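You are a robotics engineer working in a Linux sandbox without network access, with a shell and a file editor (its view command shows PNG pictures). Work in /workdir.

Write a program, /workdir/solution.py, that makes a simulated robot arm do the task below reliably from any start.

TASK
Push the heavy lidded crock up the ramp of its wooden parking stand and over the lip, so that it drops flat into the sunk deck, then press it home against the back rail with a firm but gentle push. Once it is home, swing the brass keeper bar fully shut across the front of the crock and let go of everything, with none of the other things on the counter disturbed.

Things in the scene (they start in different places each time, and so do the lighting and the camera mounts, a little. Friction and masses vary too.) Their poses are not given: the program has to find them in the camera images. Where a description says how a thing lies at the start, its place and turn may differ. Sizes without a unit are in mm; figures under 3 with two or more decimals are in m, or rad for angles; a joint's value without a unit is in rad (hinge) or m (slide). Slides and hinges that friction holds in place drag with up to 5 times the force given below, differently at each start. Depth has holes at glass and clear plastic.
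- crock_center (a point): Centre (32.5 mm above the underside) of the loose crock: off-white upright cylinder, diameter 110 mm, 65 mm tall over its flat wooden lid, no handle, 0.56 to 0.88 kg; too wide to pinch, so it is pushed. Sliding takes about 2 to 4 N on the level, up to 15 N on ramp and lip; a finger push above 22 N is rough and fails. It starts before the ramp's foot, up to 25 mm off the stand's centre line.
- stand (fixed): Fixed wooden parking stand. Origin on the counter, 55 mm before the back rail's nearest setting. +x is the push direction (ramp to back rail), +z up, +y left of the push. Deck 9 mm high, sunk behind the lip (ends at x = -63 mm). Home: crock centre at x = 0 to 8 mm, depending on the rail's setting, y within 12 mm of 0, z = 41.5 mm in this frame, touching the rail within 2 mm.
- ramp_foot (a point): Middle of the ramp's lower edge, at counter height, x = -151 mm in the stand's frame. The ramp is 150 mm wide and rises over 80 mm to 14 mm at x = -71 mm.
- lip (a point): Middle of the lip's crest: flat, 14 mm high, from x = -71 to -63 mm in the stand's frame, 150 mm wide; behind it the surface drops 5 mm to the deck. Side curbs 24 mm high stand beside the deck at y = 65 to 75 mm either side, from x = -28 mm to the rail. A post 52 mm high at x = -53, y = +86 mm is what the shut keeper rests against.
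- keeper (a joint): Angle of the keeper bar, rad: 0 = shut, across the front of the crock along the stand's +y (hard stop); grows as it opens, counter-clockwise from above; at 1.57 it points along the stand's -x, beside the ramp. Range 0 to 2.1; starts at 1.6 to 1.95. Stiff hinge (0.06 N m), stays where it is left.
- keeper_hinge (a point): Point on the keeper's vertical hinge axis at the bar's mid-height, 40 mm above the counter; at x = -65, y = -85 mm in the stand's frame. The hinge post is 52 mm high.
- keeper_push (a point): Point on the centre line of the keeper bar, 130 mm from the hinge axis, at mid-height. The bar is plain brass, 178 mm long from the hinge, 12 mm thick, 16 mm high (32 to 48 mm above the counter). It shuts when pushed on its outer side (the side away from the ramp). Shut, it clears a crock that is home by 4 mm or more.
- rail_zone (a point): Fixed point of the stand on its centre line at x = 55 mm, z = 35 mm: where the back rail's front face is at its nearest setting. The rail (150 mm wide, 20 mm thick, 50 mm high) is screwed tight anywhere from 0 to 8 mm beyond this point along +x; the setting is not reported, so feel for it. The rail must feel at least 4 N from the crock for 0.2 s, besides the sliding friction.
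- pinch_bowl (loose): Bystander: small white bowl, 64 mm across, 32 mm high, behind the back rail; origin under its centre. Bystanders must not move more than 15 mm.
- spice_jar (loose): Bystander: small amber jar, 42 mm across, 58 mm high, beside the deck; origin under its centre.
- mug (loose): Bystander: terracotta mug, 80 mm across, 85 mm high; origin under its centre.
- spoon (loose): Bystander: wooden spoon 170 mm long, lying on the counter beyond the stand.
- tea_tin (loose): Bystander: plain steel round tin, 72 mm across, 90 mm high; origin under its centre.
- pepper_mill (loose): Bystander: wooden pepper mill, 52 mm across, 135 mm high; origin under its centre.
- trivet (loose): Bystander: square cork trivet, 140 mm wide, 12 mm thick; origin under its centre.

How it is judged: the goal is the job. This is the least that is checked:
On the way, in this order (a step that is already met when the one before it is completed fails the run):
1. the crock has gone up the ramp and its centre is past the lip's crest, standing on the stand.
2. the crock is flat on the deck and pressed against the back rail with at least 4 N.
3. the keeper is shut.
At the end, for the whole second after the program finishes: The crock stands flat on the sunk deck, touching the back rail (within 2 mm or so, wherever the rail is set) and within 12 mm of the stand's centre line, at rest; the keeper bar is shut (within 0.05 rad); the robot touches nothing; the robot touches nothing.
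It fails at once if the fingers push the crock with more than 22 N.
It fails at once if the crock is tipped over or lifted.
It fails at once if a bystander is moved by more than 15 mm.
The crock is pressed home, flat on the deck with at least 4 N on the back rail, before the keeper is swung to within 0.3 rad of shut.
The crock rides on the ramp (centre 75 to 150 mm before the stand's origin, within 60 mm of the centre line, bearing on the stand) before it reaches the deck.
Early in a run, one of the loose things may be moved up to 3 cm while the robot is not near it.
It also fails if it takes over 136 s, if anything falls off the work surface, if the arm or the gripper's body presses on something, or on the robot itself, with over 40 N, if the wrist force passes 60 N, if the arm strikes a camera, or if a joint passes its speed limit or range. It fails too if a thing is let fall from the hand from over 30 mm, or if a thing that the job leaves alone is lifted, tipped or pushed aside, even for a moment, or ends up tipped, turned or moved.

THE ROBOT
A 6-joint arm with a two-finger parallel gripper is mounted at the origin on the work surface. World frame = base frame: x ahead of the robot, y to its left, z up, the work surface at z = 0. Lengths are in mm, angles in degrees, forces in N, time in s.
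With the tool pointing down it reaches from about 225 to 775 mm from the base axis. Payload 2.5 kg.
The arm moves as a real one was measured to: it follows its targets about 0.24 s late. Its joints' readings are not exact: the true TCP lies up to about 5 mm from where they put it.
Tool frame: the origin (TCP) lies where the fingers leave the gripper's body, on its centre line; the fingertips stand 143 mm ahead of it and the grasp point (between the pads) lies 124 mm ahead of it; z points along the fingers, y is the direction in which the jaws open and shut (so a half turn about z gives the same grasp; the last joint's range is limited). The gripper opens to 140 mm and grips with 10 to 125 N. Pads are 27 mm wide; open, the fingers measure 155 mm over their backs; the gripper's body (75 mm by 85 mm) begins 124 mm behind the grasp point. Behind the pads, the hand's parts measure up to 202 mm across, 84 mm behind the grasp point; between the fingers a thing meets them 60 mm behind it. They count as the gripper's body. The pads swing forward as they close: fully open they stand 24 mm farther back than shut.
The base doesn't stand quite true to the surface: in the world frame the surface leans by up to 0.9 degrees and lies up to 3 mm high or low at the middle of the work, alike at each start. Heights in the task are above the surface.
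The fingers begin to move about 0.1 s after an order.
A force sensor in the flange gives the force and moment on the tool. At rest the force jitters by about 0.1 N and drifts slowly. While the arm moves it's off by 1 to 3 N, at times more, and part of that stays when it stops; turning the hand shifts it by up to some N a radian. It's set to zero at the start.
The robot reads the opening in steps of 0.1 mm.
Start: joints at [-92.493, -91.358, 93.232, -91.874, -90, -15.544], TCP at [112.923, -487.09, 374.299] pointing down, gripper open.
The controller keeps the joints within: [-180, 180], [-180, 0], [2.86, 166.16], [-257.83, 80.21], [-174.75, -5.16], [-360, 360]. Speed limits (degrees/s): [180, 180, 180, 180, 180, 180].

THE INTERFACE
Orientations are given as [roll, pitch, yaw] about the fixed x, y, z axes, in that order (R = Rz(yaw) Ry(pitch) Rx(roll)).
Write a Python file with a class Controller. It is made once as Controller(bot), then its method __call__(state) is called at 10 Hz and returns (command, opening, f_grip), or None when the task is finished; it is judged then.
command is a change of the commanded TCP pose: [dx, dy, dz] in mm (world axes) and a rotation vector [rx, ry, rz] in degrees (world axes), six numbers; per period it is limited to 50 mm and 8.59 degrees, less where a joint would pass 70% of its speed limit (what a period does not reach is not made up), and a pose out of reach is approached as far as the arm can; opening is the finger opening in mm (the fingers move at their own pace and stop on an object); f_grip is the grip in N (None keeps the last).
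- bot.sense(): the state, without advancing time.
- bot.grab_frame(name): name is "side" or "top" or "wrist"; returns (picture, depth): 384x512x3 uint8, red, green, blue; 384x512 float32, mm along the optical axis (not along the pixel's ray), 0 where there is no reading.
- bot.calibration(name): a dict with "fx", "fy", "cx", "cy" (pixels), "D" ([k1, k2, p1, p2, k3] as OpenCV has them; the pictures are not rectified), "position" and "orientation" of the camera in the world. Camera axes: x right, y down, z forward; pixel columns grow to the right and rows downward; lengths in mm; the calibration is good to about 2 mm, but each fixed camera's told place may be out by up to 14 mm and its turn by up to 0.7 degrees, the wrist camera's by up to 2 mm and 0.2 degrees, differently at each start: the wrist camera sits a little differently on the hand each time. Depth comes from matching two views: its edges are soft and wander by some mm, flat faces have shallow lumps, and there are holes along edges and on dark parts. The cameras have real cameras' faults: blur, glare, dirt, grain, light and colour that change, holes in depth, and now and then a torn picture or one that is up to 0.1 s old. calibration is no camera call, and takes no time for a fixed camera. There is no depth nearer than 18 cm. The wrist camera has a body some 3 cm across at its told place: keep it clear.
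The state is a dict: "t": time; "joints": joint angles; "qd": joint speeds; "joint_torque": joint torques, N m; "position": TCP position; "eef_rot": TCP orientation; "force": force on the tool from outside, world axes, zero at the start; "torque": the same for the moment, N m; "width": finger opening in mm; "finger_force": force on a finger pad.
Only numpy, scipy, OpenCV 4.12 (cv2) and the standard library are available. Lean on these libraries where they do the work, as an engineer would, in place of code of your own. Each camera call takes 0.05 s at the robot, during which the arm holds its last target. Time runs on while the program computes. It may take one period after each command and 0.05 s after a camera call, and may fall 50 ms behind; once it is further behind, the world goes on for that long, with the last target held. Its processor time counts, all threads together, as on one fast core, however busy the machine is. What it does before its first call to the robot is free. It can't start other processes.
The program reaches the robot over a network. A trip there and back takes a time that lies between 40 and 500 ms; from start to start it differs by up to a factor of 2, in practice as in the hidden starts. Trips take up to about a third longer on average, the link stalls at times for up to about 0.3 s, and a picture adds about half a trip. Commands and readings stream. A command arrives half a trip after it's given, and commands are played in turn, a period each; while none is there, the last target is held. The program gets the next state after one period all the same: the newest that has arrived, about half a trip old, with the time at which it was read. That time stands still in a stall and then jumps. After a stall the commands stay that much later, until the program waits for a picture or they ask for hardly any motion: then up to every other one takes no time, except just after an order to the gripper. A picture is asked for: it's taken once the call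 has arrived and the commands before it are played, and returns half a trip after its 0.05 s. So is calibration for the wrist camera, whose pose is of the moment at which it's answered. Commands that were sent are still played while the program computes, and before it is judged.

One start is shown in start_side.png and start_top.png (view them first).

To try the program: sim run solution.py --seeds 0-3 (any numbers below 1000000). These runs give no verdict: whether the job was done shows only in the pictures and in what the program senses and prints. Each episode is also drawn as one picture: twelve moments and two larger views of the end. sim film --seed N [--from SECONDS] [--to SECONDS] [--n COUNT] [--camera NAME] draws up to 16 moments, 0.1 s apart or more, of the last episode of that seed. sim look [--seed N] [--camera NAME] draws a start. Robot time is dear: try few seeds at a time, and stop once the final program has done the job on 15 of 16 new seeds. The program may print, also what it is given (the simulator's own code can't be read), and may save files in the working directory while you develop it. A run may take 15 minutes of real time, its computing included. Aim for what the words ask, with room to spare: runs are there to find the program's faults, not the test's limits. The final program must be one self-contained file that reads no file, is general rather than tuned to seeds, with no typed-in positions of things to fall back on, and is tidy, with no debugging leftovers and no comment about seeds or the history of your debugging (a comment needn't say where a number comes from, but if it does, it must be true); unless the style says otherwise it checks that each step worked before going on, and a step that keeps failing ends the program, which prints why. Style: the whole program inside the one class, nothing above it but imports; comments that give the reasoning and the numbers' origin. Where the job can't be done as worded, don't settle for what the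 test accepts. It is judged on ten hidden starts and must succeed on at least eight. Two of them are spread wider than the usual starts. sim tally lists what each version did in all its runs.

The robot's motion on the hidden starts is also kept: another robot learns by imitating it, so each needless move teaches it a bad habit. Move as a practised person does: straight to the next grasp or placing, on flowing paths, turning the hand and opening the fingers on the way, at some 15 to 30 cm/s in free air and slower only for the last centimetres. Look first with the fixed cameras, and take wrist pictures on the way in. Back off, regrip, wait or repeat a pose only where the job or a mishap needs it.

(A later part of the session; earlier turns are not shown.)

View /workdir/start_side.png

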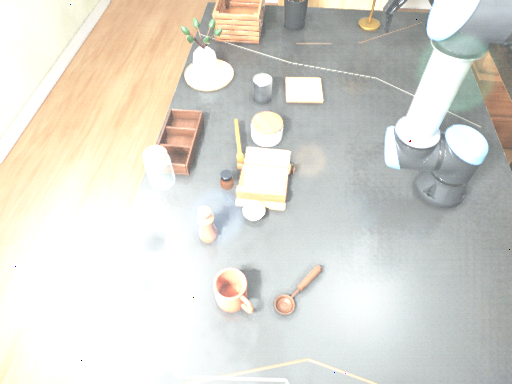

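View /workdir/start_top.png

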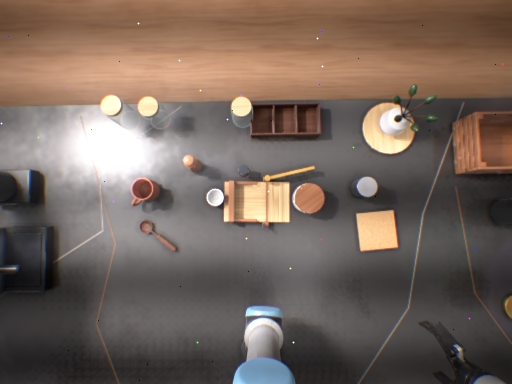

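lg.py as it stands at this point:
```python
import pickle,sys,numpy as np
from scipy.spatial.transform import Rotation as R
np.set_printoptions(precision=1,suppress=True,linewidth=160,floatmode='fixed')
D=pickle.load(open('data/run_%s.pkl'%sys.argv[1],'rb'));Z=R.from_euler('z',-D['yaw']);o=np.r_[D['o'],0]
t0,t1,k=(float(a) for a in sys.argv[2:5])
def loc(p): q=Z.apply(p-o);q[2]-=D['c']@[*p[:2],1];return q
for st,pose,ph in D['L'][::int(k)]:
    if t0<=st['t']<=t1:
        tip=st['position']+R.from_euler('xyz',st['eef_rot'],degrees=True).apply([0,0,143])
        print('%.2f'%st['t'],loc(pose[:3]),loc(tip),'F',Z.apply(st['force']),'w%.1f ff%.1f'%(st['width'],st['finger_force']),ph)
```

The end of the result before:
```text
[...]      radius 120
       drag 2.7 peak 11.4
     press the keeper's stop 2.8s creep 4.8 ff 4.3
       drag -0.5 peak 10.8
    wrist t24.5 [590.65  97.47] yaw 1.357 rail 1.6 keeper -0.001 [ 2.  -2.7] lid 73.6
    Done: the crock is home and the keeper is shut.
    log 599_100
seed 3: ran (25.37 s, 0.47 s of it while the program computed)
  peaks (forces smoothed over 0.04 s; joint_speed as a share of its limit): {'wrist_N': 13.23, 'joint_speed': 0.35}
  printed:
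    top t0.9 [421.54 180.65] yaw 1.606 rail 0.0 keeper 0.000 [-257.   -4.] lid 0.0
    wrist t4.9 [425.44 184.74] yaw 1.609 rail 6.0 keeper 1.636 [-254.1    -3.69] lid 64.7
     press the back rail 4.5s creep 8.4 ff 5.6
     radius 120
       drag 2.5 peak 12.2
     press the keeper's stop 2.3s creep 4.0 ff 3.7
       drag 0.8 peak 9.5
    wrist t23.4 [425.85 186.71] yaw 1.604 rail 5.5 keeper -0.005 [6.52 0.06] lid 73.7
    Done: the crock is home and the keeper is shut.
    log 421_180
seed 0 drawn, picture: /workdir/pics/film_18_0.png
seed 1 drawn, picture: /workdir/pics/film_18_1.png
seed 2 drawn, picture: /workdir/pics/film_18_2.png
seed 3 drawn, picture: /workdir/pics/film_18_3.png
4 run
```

```bash
cd /workdir; python3 lg.py 599_100 4 27 1 | cut -c1-118
```

```bash
cd /workdir; sim film --seed 2 --from 6.5 --to 22 --n 16 --camera side
```

```text
4.03 [-305.0    4.2  225.5] [-326.5   22.6  226.4] F [ 0.9  1.6 -0.7] w140.0 ff0.0 attempt/park_crock/settle
4.12 [-305.0    4.2  225.5] [-317.1   14.4  226.0] F [0.4 3.7 0.8] w140.0 ff0.0 attempt/park_crock/settle
4.22 [-305.0    4.2  225.5] [-311.0    9.1  225.7] F [1.6 2.7 0.6] w140.0 ff0.0 attempt/park_crock/settle
4.33 [-305.0    4.2  225.5] [-307.7    6.4  225.6] F [0.9 2.0 0.1] w140.0 ff0.0 attempt/park_crock/settle
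4.42 [-305.2    4.6  222.6] [-306.2    5.2  225.5] F [0.9 3.2 0.9] w140.0 ff0.0 attempt/park_crock
5.23 [-305.9    6.0  213.9] [-305.0    4.2  225.5] F [1.2 2.9 1.0] w140.0 ff0.0 attempt/park_crock
5.33 [-306.8    8.2  199.4] [-305.0    4.2  225.5] F [1.0 2.9 0.9] w140.0 ff0.0 attempt/park_crock
5.43 [-307.9   10.9  179.1] [-305.0    4.2  225.5] F [1.2 2.9 1.1] w140.0 ff0.0 attempt/park_crock
5.53 [-308.9   13.7  153.0] [-305.0    4.2  225.5] F [1.1 2.9 1.1] w140.0 ff0.0 attempt/park_crock
5.63 [-309.5   15.7  125.4] [-305.0    4.2  225.3] F [1.0 3.1 1.0] w138.1 ff0.0 attempt/park_crock
5.73 [-309.7   16.7   97.7] [-305.2    4.4  223.8] F [0.3 2.5 1.3] w134.4 ff0.0 attempt/park_crock
5.83 [-309.4   16.7   70.8] [-305.6    5.0  219.2] F [1.1 3.0 1.4] w125.0 ff0.0 attempt/park_crock
5.93 [-307.9   16.6   49.0] [-306.4    6.3  210.0] F [-0.9  3.4  0.4] w110.0 ff0.0 attempt/park_crock
6.03 [-305.8   16.4   33.1] [-307.3    8.1  195.6] F [1.5 4.4 2.6] w90.9 ff0.0 attempt/park_crock
6.13 [-301.4   15.9   23.8] [-308.4   10.2  175.8] F [0.5 3.4 1.0] w70.9 ff0.0 attempt/park_crock
6.23 [-296.6   15.5   19.4] [-309.3   12.1  152.1] F [0.9 3.2 0.9] w55.7 ff0.0 attempt/park_crock
6.33 [-292.1   15.1   18.5] [-309.9   13.6  126.4] F [2.3 3.4 0.2] w50.2 ff0.0 attempt/park_crock
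6.43 [-288.0   14.7   18.5] [-310.0   14.6  100.1] F [ 1.3  2.8 -0.0] w50.0 ff0.0 attempt/park_crock
6.53 [-284.0   14.2   18.5] [-309.4   15.2   75.6] F [1.1 0.5 0.2] w50.0 ff0.0 attempt/park_crock
6.63 [-280.0   13.8   18.5] [-307.8   15.5   55.1] F [-0.2  4.0 -0.2] w50.0 ff0.0 attempt/park_crock
6.73 [-275.3   13.2   18.5] [-305.0   15.7   39.6] F [ 1.7  1.8 -0.9] w50.0 ff0.0 attempt/park_crock
6.83 [-269.5   12.5   18.5] [-301.1   15.7   29.5] F [1.1 2.6 0.4] w50.0 ff0.0 attempt/park_crock
6.93 [-262.5   11.8   18.4] [-296.9   15.4   23.7] F [1.2 3.1 0.8] w50.0 ff0.0 attempt/park_crock
7.03 [-254.6   10.9   18.4] [-292.7   15.1   20.8] F [1.3 3.5 0.5] w50.0 ff0.0 attempt/park_crock
7.13 [-246.8   10.1   18.4] [-288.5   14.7   19.5] F [1.2 2.7 0.7] w50.0 ff0.1 attempt/park_crock
7.23 [-238.9    9.3   18.4] [-284.8   14.3   19.0] F [-2.0  4.7  2.3] w50.0 ff1.4 attempt/park_crock
7.33 [-231.0    8.5   18.4] [-280.5   13.7   18.8] F [-1.6  4.2  1.4] w50.0 ff1.5 attempt/park_crock
7.43 [-223.1    7.8   18.3] [-275.5   13.0   18.7] F [-2.6  3.3  2.6] w50.0 ff1.5 attempt/park_crock
7.53 [-215.3    7.1   18.3] [-269.6   12.3   18.7] F [-2.7  3.0  2.6] w50.0 ff1.6 attempt/park_crock
7.63 [-207.4    6.4   18.3] [-262.8   11.5   18.6] F [-2.3  3.3  2.1] w50.0 ff1.6 attempt/park_crock
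7.73 [-199.5    5.8   18.3] [-255.7   10.7   18.6] F [-3.2  3.7  2.4] w50.1 ff2.1 attempt/park_crock
7.83 [-191.6    5.2   18.3] [-248.0    9.8   18.6] F [-4.6  3.3  2.8] w50.1 ff2.1 attempt/park_crock
7.93 [-183.7    4.6   18.6] [-240.3    9.1   18.6] F [-3.8  3.9  3.0] w50.1 ff2.1 attempt/park_crock
8.03 [-176.0    4.0   20.0] [-232.4    8.3   18.6] F [-2.6  3.7  3.1] w50.1 ff2.1 attempt/park_crock
8.13 [-168.3    3.5   22.0] [-224.5    7.6   18.5] F [-3.0  3.6  3.2] w50.1 ff2.1 attempt/park_crock
8.23 [-160.7    3.0   24.1] [-216.7    6.9   18.6] F [-3.1  3.8  3.0] w50.1 ff2.1 attempt/park_crock
8.33 [-153.1    2.6   26.1] [-208.8    6.2   18.5] F [-3.0  3.1  2.6] w50.1 ff2.1 attempt/park_crock
8.43 [-145.4    2.2   28.1] [-200.9    5.5   18.5] F [-3.4  2.4  2.0] w50.1 ff2.0 attempt/park_crock
8.53 [-137.8    1.8   30.2] [-193.0    4.9   18.7] F [-2.3  2.8  2.0] w50.1 ff2.0 attempt/park_crock
8.63 [-130.2    1.4   32.3] [-185.0    4.5   19.2] F [-2.3  2.6 -1.7] w50.1 ff1.6 attempt/park_crock
8.73 [-122.4    1.1   33.4] [-177.2    4.1   20.3] F [-1.4  2.0 -3.5] w50.0 ff1.5 attempt/park_crock
8.83 [-114.5    0.7   33.7] [-169.6    3.6   21.9] F [-2.1  3.5 -1.4] w50.0 ff1.5 attempt/park_crock
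8.93 [-106.7    0.5   33.3] [-161.9    3.2   23.7] F [-1.1  3.3 -2.7] w50.0 ff1.6 attempt/park_crock
9.03 [-99.4   0.3  32.9] [-154.3    2.7   25.7] F [-1.9  4.1 -2.4] w50.0 ff1.7 attempt/park_crock
9.13 [-92.9   0.2  32.6] [-146.7    2.2   27.8] F [-3.3  3.1 -1.9] w50.1 ff1.8 attempt/park_crock
9.23 [-87.2   0.1  32.1] [-139.1    1.8   29.9] F [-1.8  2.9 -0.5] w50.1 ff1.9 attempt/park_crock
9.33 [-82.2   0.1  31.4] [-131.5    1.2   31.6] F [-2.9  2.8  1.6] w50.1 ff2.0 attempt/park_crock
9.43 [-77.8   0.1  30.5] [-123.7    0.8   32.8] F [-2.2  2.5  3.4] w50.1 ff2.2 attempt/park_crock
9.53 [-74.0   0.1  29.1] [-115.8    0.5   33.2] F [-1.0  2.9  0.1] w50.0 ff0.6 attempt/park_crock
9.63 [-70.7   0.1  27.8] [-108.1    0.5   33.0] F [-1.2  2.9 -0.5] w50.0 ff0.9 attempt/park_crock
9.73 [-67.7   0.1  26.8] [-101.0    0.3   32.8] F [-1.4  2.8 -1.1] w50.0 ff0.9 attempt/park_crock
9.83 [-65.1   0.1  26.0] [-94.5   0.2  32.4] F [-0.6  2.8 -1.2] w50.0 ff0.9 attempt/park_crock
9.93 [-62.9   0.1  25.5] [-88.7   0.2  31.9] F [-1.7  3.3 -0.8] w50.0 ff1.0 attempt/park_crock
10.03 [-61.2   0.1  25.1] [-83.6   0.1  31.2] F [-0.6  3.9  1.9] w50.0 ff1.2 attempt/park_crock
10.13 [-60.5   0.1  25.0] [-79.1  -0.1  30.4] F [-2.2  2.8  2.1] w50.1 ff1.5 attempt/park_crock
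10.23 [-60.2   0.1  25.0] [-75.3  -0.1  29.3] F [-2.4  3.5  2.4] w50.1 ff1.5 attempt/park_crock/press/press
10.33 [-59.9   0.1  25.0] [-71.7  -0.1  28.1] F [-1.7  2.9  2.0] w50.1 ff1.5 attempt/park_crock/press/press
10.43 [-59.7   0.1  25.0] [-68.7  -0.1  27.2] F [-2.0  3.2  2.6] w50.1 ff1.5 attempt/park_crock/press/press
10.53 [-59.4   0.1  25.0] [-66.1  -0.1  26.5] F [-1.7  3.5  2.0] w50.1 ff1.5 attempt/park_crock/press/press
10.63 [-59.1   0.0  25.0] [-63.9  -0.1  25.9] F [-1.8  3.2  1.5] w50.1 ff1.5 attempt/park_crock/press/press
10.73 [-58.9   0.0  25.0] [-62.2   0.0  25.4] F [-0.5  3.1  0.8] w50.0 ff0.9 attempt/park_crock/press/press
10.83 [-58.6   0.0  25.0] [-61.4  -0.0  25.2] F [-2.3  3.2  1.9] w50.0 ff1.4 attempt/park_crock/press/press
10.93 [-58.6   0.0  25.0] [-60.8  -0.1  25.2] F [-2.3  3.1  1.7] w50.0 ff1.4 attempt/park_crock/press/press
11.03 [-58.4   0.0  25.0] [-60.4  -0.1  25.1] F [-2.6  2.8  1.9] w50.0 ff1.4 attempt/park_crock/press/press
11.13 [-58.2   0.0  25.0] [-60.1  -0.1  25.1] F [-2.3  2.8  1.9] w50.0 ff1.5 attempt/park_crock/press/press
11.23 [-57.9   0.0  25.0] [-59.8  -0.1  25.1] F [-2.2  3.3  2.1] w50.0 ff1.5 attempt/park_crock/press/press
11.33 [-57.6   0.0  25.0] [-59.6  -0.1  25.1] F [-2.1  3.3  2.0] w50.0 ff1.5 attempt/park_crock/press/press
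11.43 [-57.4   0.0  25.0] [-59.3  -0.1  25.1] F [-1.9  3.3  2.3] w50.0 ff1.5 attempt/park_crock/press/press
11.53 [-57.1   0.0  25.0] [-59.1  -0.1  25.1] F [-2.4  3.1  2.1] w50.0 ff1.5 attempt/park_crock/press/press
11.63 [-56.8   0.0  25.0] [-59.0  -0.1  25.1] F [-2.2  3.4  1.9] w50.0 ff1.5 attempt/park_crock/press/press
11.73 [-56.8   0.0  25.0] [-58.8  -0.2  25.1] F [-2.5  3.0  2.1] w50.0 ff1.5 attempt/park_crock/press/press
11.83 [-56.6   0.0  25.0] [-58.5  -0.1  25.1] F [-2.5  2.8  2.5] w50.0 ff1.5 attempt/park_crock/press/press
11.93 [-56.3   0.0  25.0] [-58.3  -0.1  25.1] F [-2.1  2.8  2.5] w50.0 ff1.5 attempt/park_crock/press/press
12.03 [-56.1   0.0  25.0] [-58.0  -0.1  25.1] F [-2.4  2.5  2.5] w50.0 ff1.5 attempt/park_crock/press/press
12.13 [-55.8   0.0  25.0] [-57.7  -0.1  25.1] F [-2.1  2.8  1.9] w50.0 ff1.5 attempt/park_crock/press/press
12.23 [-55.5   0.0  25.0] [-57.5  -0.1  25.1] F [-2.3  2.5  2.3] w50.0 ff1.5 attempt/park_crock/press/press
12.33 [-55.2   0.0  25.0] [-57.3  -0.1  25.1] F [-2.2  2.6  2.1] w50.0 ff1.5 attempt/park_crock/press/press
12.43 [-55.0   0.0  25.0] [-57.2  -0.1  25.1] F [-2.5  2.9  2.4] w50.0 ff1.5 attempt/park_crock/press/press
12.53 [-54.9   0.0  25.0] [-57.0  -0.1  25.1] F [-2.4  2.8  2.0] w50.0 ff1.5 attempt/park_crock/press/press
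12.63 [-54.8   0.0  25.0] [-56.7  -0.1  25.1] F [-2.7  2.8  2.1] w50.0 ff1.5 attempt/park_crock/press/press
12.73 [-54.6   0.0  25.0] [-56.5  -0.1  25.1] F [-2.5  2.9  2.2] w50.0 ff1.5 attempt/park_crock/press/press
12.83 [-54.3   0.0  25.0] [-56.2  -0.2  25.1] F [-2.2  3.2  2.5] w50.0 ff1.5 attempt/park_crock/press/press
12.93 [-54.0   0.0  25.0] [-55.9  -0.1  25.1] F [-2.8  3.3  2.3] w50.0 ff1.5 attempt/park_crock/press/press
13.03 [-53.8   0.0  25.0] [-55.7  -0.2  25.1] F [-2.3  2.9  2.0] w50.0 ff1.5 attempt/park_crock/press/press
13.13 [-53.5   0.0  24.9] [-55.5  -0.2  25.1] F [-2.3  3.2  2.3] w50.0 ff1.5 attempt/park_crock/press/press
13.23 [-53.2   0.0  24.9] [-55.3  -0.1  25.0] F [-2.3  3.3  2.2] w50.0 ff1.5 attempt/park_crock/press/press
13.33 [-53.1   0.0  24.9] [-55.2  -0.2  25.1] F [-2.5  3.4  2.4] w50.0 ff1.5 attempt/park_crock/press/press
13.43 [-53.0   0.0  24.9] [-54.9  -0.1  25.1] F [-2.6  3.4  2.3] w50.0 ff1.5 attempt/park_crock/press/press
13.53 [-52.8   0.0  24.9] [-54.7  -0.1  25.1] F [-2.3  3.5  2.2] w50.0 ff1.5 attempt/park_crock/press/press
13.63 [-52.5   0.0  24.9] [-54.4  -0.2  25.1] F [-2.4  2.9  2.5] w50.0 ff1.5 attempt/park_crock/press/press
13.73 [-52.2   0.0  24.9] [-54.2  -0.1  25.1] F [-2.0  3.1  2.2] w50.0 ff1.5 attempt/park_crock/press/press
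13.83 [-52.0   0.0  24.9] [-53.9  -0.2  25.1] F [-2.1  2.9  2.1] w50.0 ff1.5 attempt/park_crock/press/press
13.93 [-51.7   0.0  24.9] [-53.7  -0.2  25.1] F [-2.2  2.6  1.6] w50.0 ff1.5 attempt/park_crock/press/press
14.03 [-51.4   0.0  24.9] [-53.5  -0.1  25.1] F [-2.3  2.8  1.4] w50.0 ff1.5 attempt/park_crock/press/press
14.13 [-51.4   0.0  24.9] [-53.4  -0.2  25.1] F [-2.7  2.9  2.1] w50.0 ff1.8 attempt/park_crock/press/press
14.23 [-51.4   0.0  24.9] [-53.3  -0.2  25.1] F [-3.6  3.1  2.5] w50.0 ff2.2 attempt/park_crock/press/press
14.33 [-51.3   0.0  24.9] [-53.2  -0.2  25.1] F [-4.2  3.3  2.7] w50.0 ff2.7 attempt/park_crock/press/press
14.43 [-51.3   0.0  24.9] [-53.0  -0.2  25.1] F [-5.7  3.5  2.8] w50.0 ff3.2 attempt/park_crock/press/press
14.53 [-51.3   0.0  24.9] [-52.9  -0.2  25.0] F [-6.7  3.7  3.0] w50.1 ff3.7 attempt/park_crock/press/press
14.63 [-51.3   0.0  24.9] [-52.8  -0.3  25.0] F [-7.9  3.7  3.9] w50.1 ff4.2 attempt/park_crock/press/press
14.73 [-51.2   0.0  24.9] [-52.7  -0.3  25.0] F [-8.4  3.8  3.8] w50.1 ff4.6 attempt/park_crock/press/press
14.83 [-51.1   0.0  24.9] [-52.7  -0.3  25.0] F [-8.9  3.8  3.8] w50.1 ff4.8 attempt/park_crock/press/press
14.93 [-51.0   0.0  24.9] [-52.7  -0.3  25.0] F [-8.9  3.7  3.7] w50.1 ff4.9 attempt/park_crock/press/press
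15.03 [-53.8   0.4  25.9] [-52.6  -0.3  25.0] F [-9.2  3.8  4.1] w50.1 ff4.9 attempt/shut_keeper/follow
15.13 [-62.0   1.0  28.9] [-52.7  -0.3  25.0] F [-9.3  4.0  4.1] w50.1 ff5.0 attempt/shut_keeper/follow
15.23 [-73.4  -0.0  34.2] [-52.7  -0.3  25.0] F [-9.3  3.9  4.0] w50.1 ff5.0 attempt/shut_keeper/follow
15.33 [-83.5  -3.8  41.7] [-52.6  -0.3  25.0] F [-9.4  4.2  4.2] w50.1 ff5.1 attempt/shut_keeper/follow
15.43 [-92.6  -9.8  51.2] [-52.6  -0.3  25.0] F [-10.0   4.1   4.5] w50.1 ff5.3 attempt/shut_keeper/follow
15.53 [-101.9  -18.4   62.2] [-52.7  -0.3  25.0] F [-9.1  3.9  3.6] w50.1 ff4.9 attempt/shut_keeper/follow
15.63 [-112.9  -30.6   72.8] [-53.5  -0.0  25.5] F [-1.1  2.4 -1.3] w50.1 ff1.6 attempt/shut_keeper/follow
15.73 [-127.1  -46.1   76.3] [-56.9   0.5  27.0] F [2.0 3.1 0.8] w50.0 ff0.0 attempt/shut_keeper/follow
15.83 [-141.6  -62.2   76.8] [-64.2   0.2  30.3] F [2.1 3.6 0.5] w48.8 ff0.0 attempt/shut_keeper/follow
15.93 [-155.2  -78.7   77.2] [-73.1  -1.7  35.5] F [2.0 2.9 0.4] w46.0 ff0.0 attempt/shut_keeper/follow
16.03 [-167.3  -96.1   77.5] [-82.3  -5.6  42.8] F [0.6 3.5 0.5] w41.9 ff0.0 attempt/shut_keeper/follow
16.13 [-176.6 -114.6   77.8] [-91.7 -11.8  51.7] F [ 1.4  4.6 -0.7] w35.7 ff0.0 attempt/shut_keeper/follow
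16.23 [-178.0 -134.2   77.4] [-101.7  -20.9   61.2] F [0.6 2.3 0.9] w27.6 ff0.0 attempt/shut_keeper/follow
16.33 [-174.4 -147.5   66.2] [-113.4  -32.9   68.7] F [1.9 2.9 1.6] w20.0 ff0.0 attempt/shut_keeper/follow
16.43 [-172.6 -153.7   53.1] [-126.4  -46.8   73.2] F [1.7 3.9 0.6] w13.9 ff0.0 attempt/shut_keeper/follow
16.53 [-172.9 -152.6   41.4] [-139.8  -62.2   75.6] F [0.4 3.8 0.5] w8.4 ff0.0 attempt/shut_keeper/follow
16.63 [-173.5 -150.3   32.1] [-152.7  -78.5   76.9] F [1.3 4.4 0.4] w3.5 ff0.0 attempt/shut_keeper/follow
16.73 [-174.6 -146.3   25.9] [-163.8  -95.9   77.7] F [-0.5  4.5  0.8] w0.6 ff0.0 attempt/shut_keeper/follow
16.83 [-176.7 -140.0   25.9] [-171.0 -114.0   77.5] F [0.4 3.1 1.7] w0.0 ff0.0 attempt/shut_keeper/follow
16.93 [-178.6 -134.3   25.9] [-173.7 -130.0   72.9] F [-0.2  3.1  1.9] w0.0 ff0.0 attempt/shut_keeper/follow
17.03 [-180.4 -128.6   25.9] [-173.7 -141.6   64.2] F [0.6 1.3 0.0] w0.0 ff0.0 attempt/shut_keeper/follow
17.13 [-182.5 -122.4   25.9] [-173.4 -147.5   53.7] F [ 1.1  3.4 -0.4] w0.0 ff0.0 attempt/shut_keeper/follow
17.23 [-184.9 -114.3   26.0] [-173.4 -149.3   43.5] F [ 2.2  2.6 -0.0] w0.0 ff0.0 attempt/shut_keeper/follow
17.33 [-187.1 -103.3   26.0] [-174.0 -148.1   35.1] F [2.0 3.3 0.5] w0.0 ff0.0 attempt/shut_keeper/follow
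17.43 [-188.6  -89.3   26.0] [-175.2 -144.6   30.1] F [ 1.1  3.0 -0.7] w0.0 ff0.0 attempt/shut_keeper/follow
17.53 [-188.3  -74.5   26.1] [-176.8 -139.8   27.8] F [1.9 2.7 0.5] w0.0 ff0.0 attempt/shut_keeper/follow
17.63 [-186.2  -59.9   26.1] [-178.5 -134.6   26.8] F [1.0 1.4 1.2] w-0.0 ff1.1 attempt/shut_keeper/follow
17.73 [-182.3  -45.6   26.1] [-180.3 -129.1   26.6] F [2.2 1.6 1.5] w-0.0 ff1.0 attempt/shut_keeper/follow
17.83 [-176.7  -31.9   26.1] [-182.4 -122.1   26.4] F [3.4 0.9 1.4] w-0.0 ff0.9 attempt/shut_keeper/follow
17.93 [-169.4  -19.1   26.2] [-184.6 -113.4   26.3] F [2.3 1.4 0.5] w-0.0 ff0.9 attempt/shut_keeper/follow
18.03 [-160.6   -7.2   26.2] [-186.4 -102.4   26.3] F [1.5 1.1 1.5] w-0.0 ff0.9 attempt/shut_keeper/follow
18.13 [-150.4    3.5   26.2] [-187.3  -89.6   26.4] F [3.6 0.2 0.0] w-0.0 ff1.2 attempt/shut_keeper/follow
18.23 [-139.0   12.9   26.2] [-187.0  -75.9   26.5] F [ 2.7 -0.8  0.1] w-0.0 ff1.2 attempt/shut_keeper/follow
18.33 [-127.0   20.6   26.2] [-184.9  -61.8   26.6] F [ 2.2 -0.6 -0.1] w-0.0 ff1.2 attempt/shut_keeper/follow
18.43 [-115.8   26.1   26.2] [-181.2  -47.9   26.7] F [ 2.4 -0.2  1.4] w-0.0 ff1.2 attempt/shut_keeper/follow
18.53 [-106.4   29.7   26.2] [-175.7  -34.5   26.7] F [ 2.2  0.0 -1.2] w-0.0 ff1.2 attempt/shut_keeper/follow
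18.63 [-98.9  31.5  26.1] [-168.7  -21.8   26.7] F [1.1 0.0 0.1] w-0.0 ff1.2 attempt/shut_keeper/follow
18.73 [-92.9  32.8  26.1] [-160.1  -10.0   26.7] F [ 1.7 -0.4  0.3] w-0.0 ff1.1 attempt/shut_keeper/follow
18.83 [-88.1  33.7  26.1] [-150.2    0.5   26.7] F [ 1.0 -0.6  0.4] w-0.0 ff1.1 attempt/shut_keeper/follow
18.93 [-84.3  34.5  26.1] [-139.4    9.8   26.6] F [0.3 0.2 1.0] w-0.0 ff1.1 attempt/shut_keeper/follow
19.03 [-82.3  34.9  26.1] [-128.3   17.3   26.6] F [ 0.0  1.2 -0.2] w-0.0 ff1.1 attempt/shut_keeper/follow
19.13 [-82.1  34.9  26.1] [-118.0   23.1   26.5] F [-0.6 -0.1  0.5] w-0.0 ff1.1 attempt/shut_keeper/press/press
19.23 [-81.8  34.9  26.1] [-108.9   27.0   26.4] F [-1.0  0.7  0.2] w-0.0 ff1.0 attempt/shut_keeper/press/press
19.33 [-81.5  34.9  26.1] [-101.3   29.8   26.3] F [-0.9  1.0 -0.2] w-0.0 ff1.0 attempt/shut_keeper/press/press
19.43 [-81.3  34.9  26.1] [-95.0  31.6  26.3] F [-0.2  1.3 -0.7] w-0.0 ff1.0 attempt/shut_keeper/press/press
19.53 [-81.0  34.9  26.1] [-90.0  32.9  26.3] F [-0.9  1.2 -0.3] w-0.0 ff1.0 attempt/shut_keeper/press/press
19.63 [-80.8  34.9  26.1] [-86.4  33.7  26.2] F [-1.2  1.2 -0.0] w-0.0 ff1.0 attempt/shut_keeper/press/press
19.73 [-80.8  34.9  26.1] [-84.3  34.2  26.2] F [-1.4  1.1 -0.0] w-0.0 ff1.0 attempt/shut_keeper/press/press
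19.83 [-80.7  34.9  26.1] [-83.1  34.4  26.2] F [-1.1  1.1 -0.3] w-0.0 ff1.0 attempt/shut_keeper/press/press
19.93 [-80.5  34.9  26.1] [-82.4  34.5  26.2] F [-1.1  0.9 -0.5] w-0.0 ff1.0 attempt/shut_keeper/press/press
20.03 [-80.2  34.9  26.1] [-82.0  34.5  26.2] F [-0.9  1.1 -0.1] w-0.0 ff1.0 attempt/shut_keeper/press/press
20.13 [-79.9  34.9  26.1] [-81.7  34.6  26.2] F [-0.9  1.3 -0.5] w-0.0 ff1.0 attempt/shut_keeper/press/press
20.23 [-79.7  34.9  26.1] [-81.4  34.6  26.2] F [-0.6  1.2 -0.6] w-0.0 ff1.0 attempt/shut_keeper/press/press
20.33 [-79.4  34.9  26.1] [-81.2  34.6  26.2] F [-1.1  1.3 -0.3] w-0.0 ff1.0 attempt/shut_keeper/press/press
20.43 [-79.2  34.9  26.1] [-81.1  34.6  26.2] F [-1.2  1.5 -0.2] w-0.0 ff1.0 attempt/shut_keeper/press/press
20.53 [-79.1  34.9  26.1] [-81.0  34.6  26.2] F [-1.0  1.4 -0.5] w-0.0 ff1.0 attempt/shut_keeper/press/press
20.63 [-79.1  34.9  26.1] [-80.8  34.6  26.2] F [-0.9  1.9 -0.0] w-0.0 ff1.0 attempt/shut_keeper/press/press
20.73 [-78.9  34.9  26.1] [-80.6  34.6  26.2] F [-1.3  2.0 -0.5] w-0.0 ff1.0 attempt/shut_keeper/press/press
20.83 [-78.7  34.9  26.1] [-80.3  34.6  26.2] F [-1.3  2.0 -0.1] w-0.0 ff1.0 attempt/shut_keeper/press/press
20.93 [-78.4  34.9  26.1] [-80.0  34.6  26.2] F [-1.0  1.9  0.2] w-0.0 ff1.0 attempt/shut_keeper/press/press
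21.03 [-78.1  34.9  26.1] [-79.8  34.6  26.3] F [-0.8  2.1  0.2] w-0.0 ff0.9 attempt/shut_keeper/press/press
21.13 [-77.9  34.9  26.1] [-79.6  34.7  26.2] F [-1.0  2.4  0.4] w-0.0 ff0.9 attempt/shut_keeper/press/press
21.23 [-77.6  34.9  26.1] [-79.5  34.7  26.2] F [-1.2  2.5  0.4] w-0.0 ff1.1 attempt/shut_keeper/press/press
21.33 [-77.6  34.9  26.1] [-79.5  34.6  26.2] F [-2.0  2.6  1.0] w-0.0 ff1.4 attempt/shut_keeper/press/press
21.43 [-77.6  34.9  26.1] [-79.4  34.7  26.2] F [-3.0  2.7  1.0] w-0.0 ff1.8 attempt/shut_keeper/press/press
21.53 [-77.6  34.9  26.1] [-79.3  34.6  26.2] F [-4.3  3.0  1.7] w-0.0 ff2.3 attempt/shut_keeper/press/press
21.63 [-77.6  34.9  26.1] [-79.2  34.6  26.2] F [-5.9  3.4  2.2] w-0.0 ff2.9 attempt/shut_keeper/press/press
21.73 [-77.6  34.9  26.1] [-79.2  34.6  26.2] F [-7.1  3.7  2.9] w-0.0 ff3.5 attempt/shut_keeper/press/press
21.83 [-77.6  34.9  26.1] [-79.1  34.6  26.1] F [-8.8  3.8  3.2] w-0.0 ff4.0 attempt/shut_keeper/press/press
21.93 [-80.0  34.9  27.5] [-79.0  34.6  26.2] F [-9.7  4.2  3.7] w-0.0 ff4.3 attempt/shut_keeper/withdraw/follow
22.03 [-87.2  34.9  31.6] [-79.0  34.6  26.1] F [-9.9  4.3  3.8] w-0.0 ff4.5 attempt/shut_keeper/withdraw/follow
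22.13 [-97.6  34.9  40.1] [-79.0  34.6  26.2] F [-10.2   4.4   3.9] w-0.0 ff4.5 attempt/shut_keeper/withdraw/follow
22.23 [-106.0   34.9   52.0] [-79.0  34.6  26.1] F [-10.3   4.4   3.9] w-0.0 ff4.6 attempt/shut_keeper/withdraw/follow
22.33 [-113.8   35.0   64.9] [-78.9  34.5  26.2] F [-10.3   4.3   3.9] w-0.0 ff4.6 attempt/shut_keeper/withdraw/follow
22.43 [-121.0   35.0   79.2] [-79.1  34.6  26.2] F [-9.2  3.9  2.4] w-0.0 ff4.3 attempt/shut_keeper/withdraw/follow
22.53 [-127.5   35.0   95.5] [-79.7  34.8  26.7] F [-1.1  1.7 -4.0] w-0.0 ff1.5 attempt/shut_keeper/withdraw/follow
22.63 [-132.8   35.0  114.3] [-82.8  35.0  29.1] F [1.5 3.2 0.4] w-0.0 ff0.0 attempt/shut_keeper/withdraw/follow
22.73 [-136.1   35.0  133.3] [-89.3  34.9  34.1] F [1.3 3.7 0.2] w-0.0 ff0.0 attempt/shut_keeper/withdraw/follow
22.83 [-137.3   35.0  147.1] [-97.1  34.8  42.2] F [ 1.1  4.6 -0.7] w-0.0 ff0.0 attempt/shut_keeper/withdraw/follow
22.93 [-137.6   35.0  155.5] [-105.0   34.7   52.7] F [ 0.4  3.2 -0.3] w-0.0 ff0.0 attempt/shut_keeper/withdraw/follow
23.03 [-137.6   35.0  158.2] [-112.7   34.5   65.1] F [0.5 3.9 0.0] w-0.0 ff0.0 attempt/shut_keeper/withdraw/follow
23.13 [-137.6   35.0  158.2] [-119.8   34.5   79.3] F [0.2 3.9 1.3] w-0.0 ff0.0 attempt/shut_keeper/settle
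23.23 [-137.6   35.0  158.2] [-126.1   34.4   95.5] F [1.3 2.1 0.6] w-0.0 ff0.0 attempt/shut_keeper/settle
23.33 [-137.6   35.0  158.2] [-131.1   34.2  113.0] F [1.6 2.6 0.9] w-0.0 ff0.0 attempt/shut_keeper/settle
23.43 [-137.6   35.0  158.2] [-134.4   34.2  129.1] F [0.9 2.6 0.6] w-0.0 ff0.0 attempt/shut_keeper/settle
23.53 [-137.6   35.0  158.2] [-136.2   34.4  141.8] F [1.2 2.6 0.7] w-0.0 ff0.0 attempt/shut_keeper/settle
23.63 [-137.6   35.0  158.2] [-137.0   34.6  150.1] F [1.1 3.3 0.9] w-0.0 ff0.0 attempt/shut_keeper/settle
23.73 [-137.6   35.0  158.2] [-137.3   34.8  154.5] F [1.2 2.9 1.0] w-0.0 ff0.0 attempt/shut_keeper/settle
23.83 [-137.6   35.0  158.2] [-137.5   34.9  156.6] F [0.7 3.2 1.1] w-0.0 ff0.0
```

```text
picture: /workdir/pics/part_0_2.png
```

View /workdir/pics/part_0_2.png

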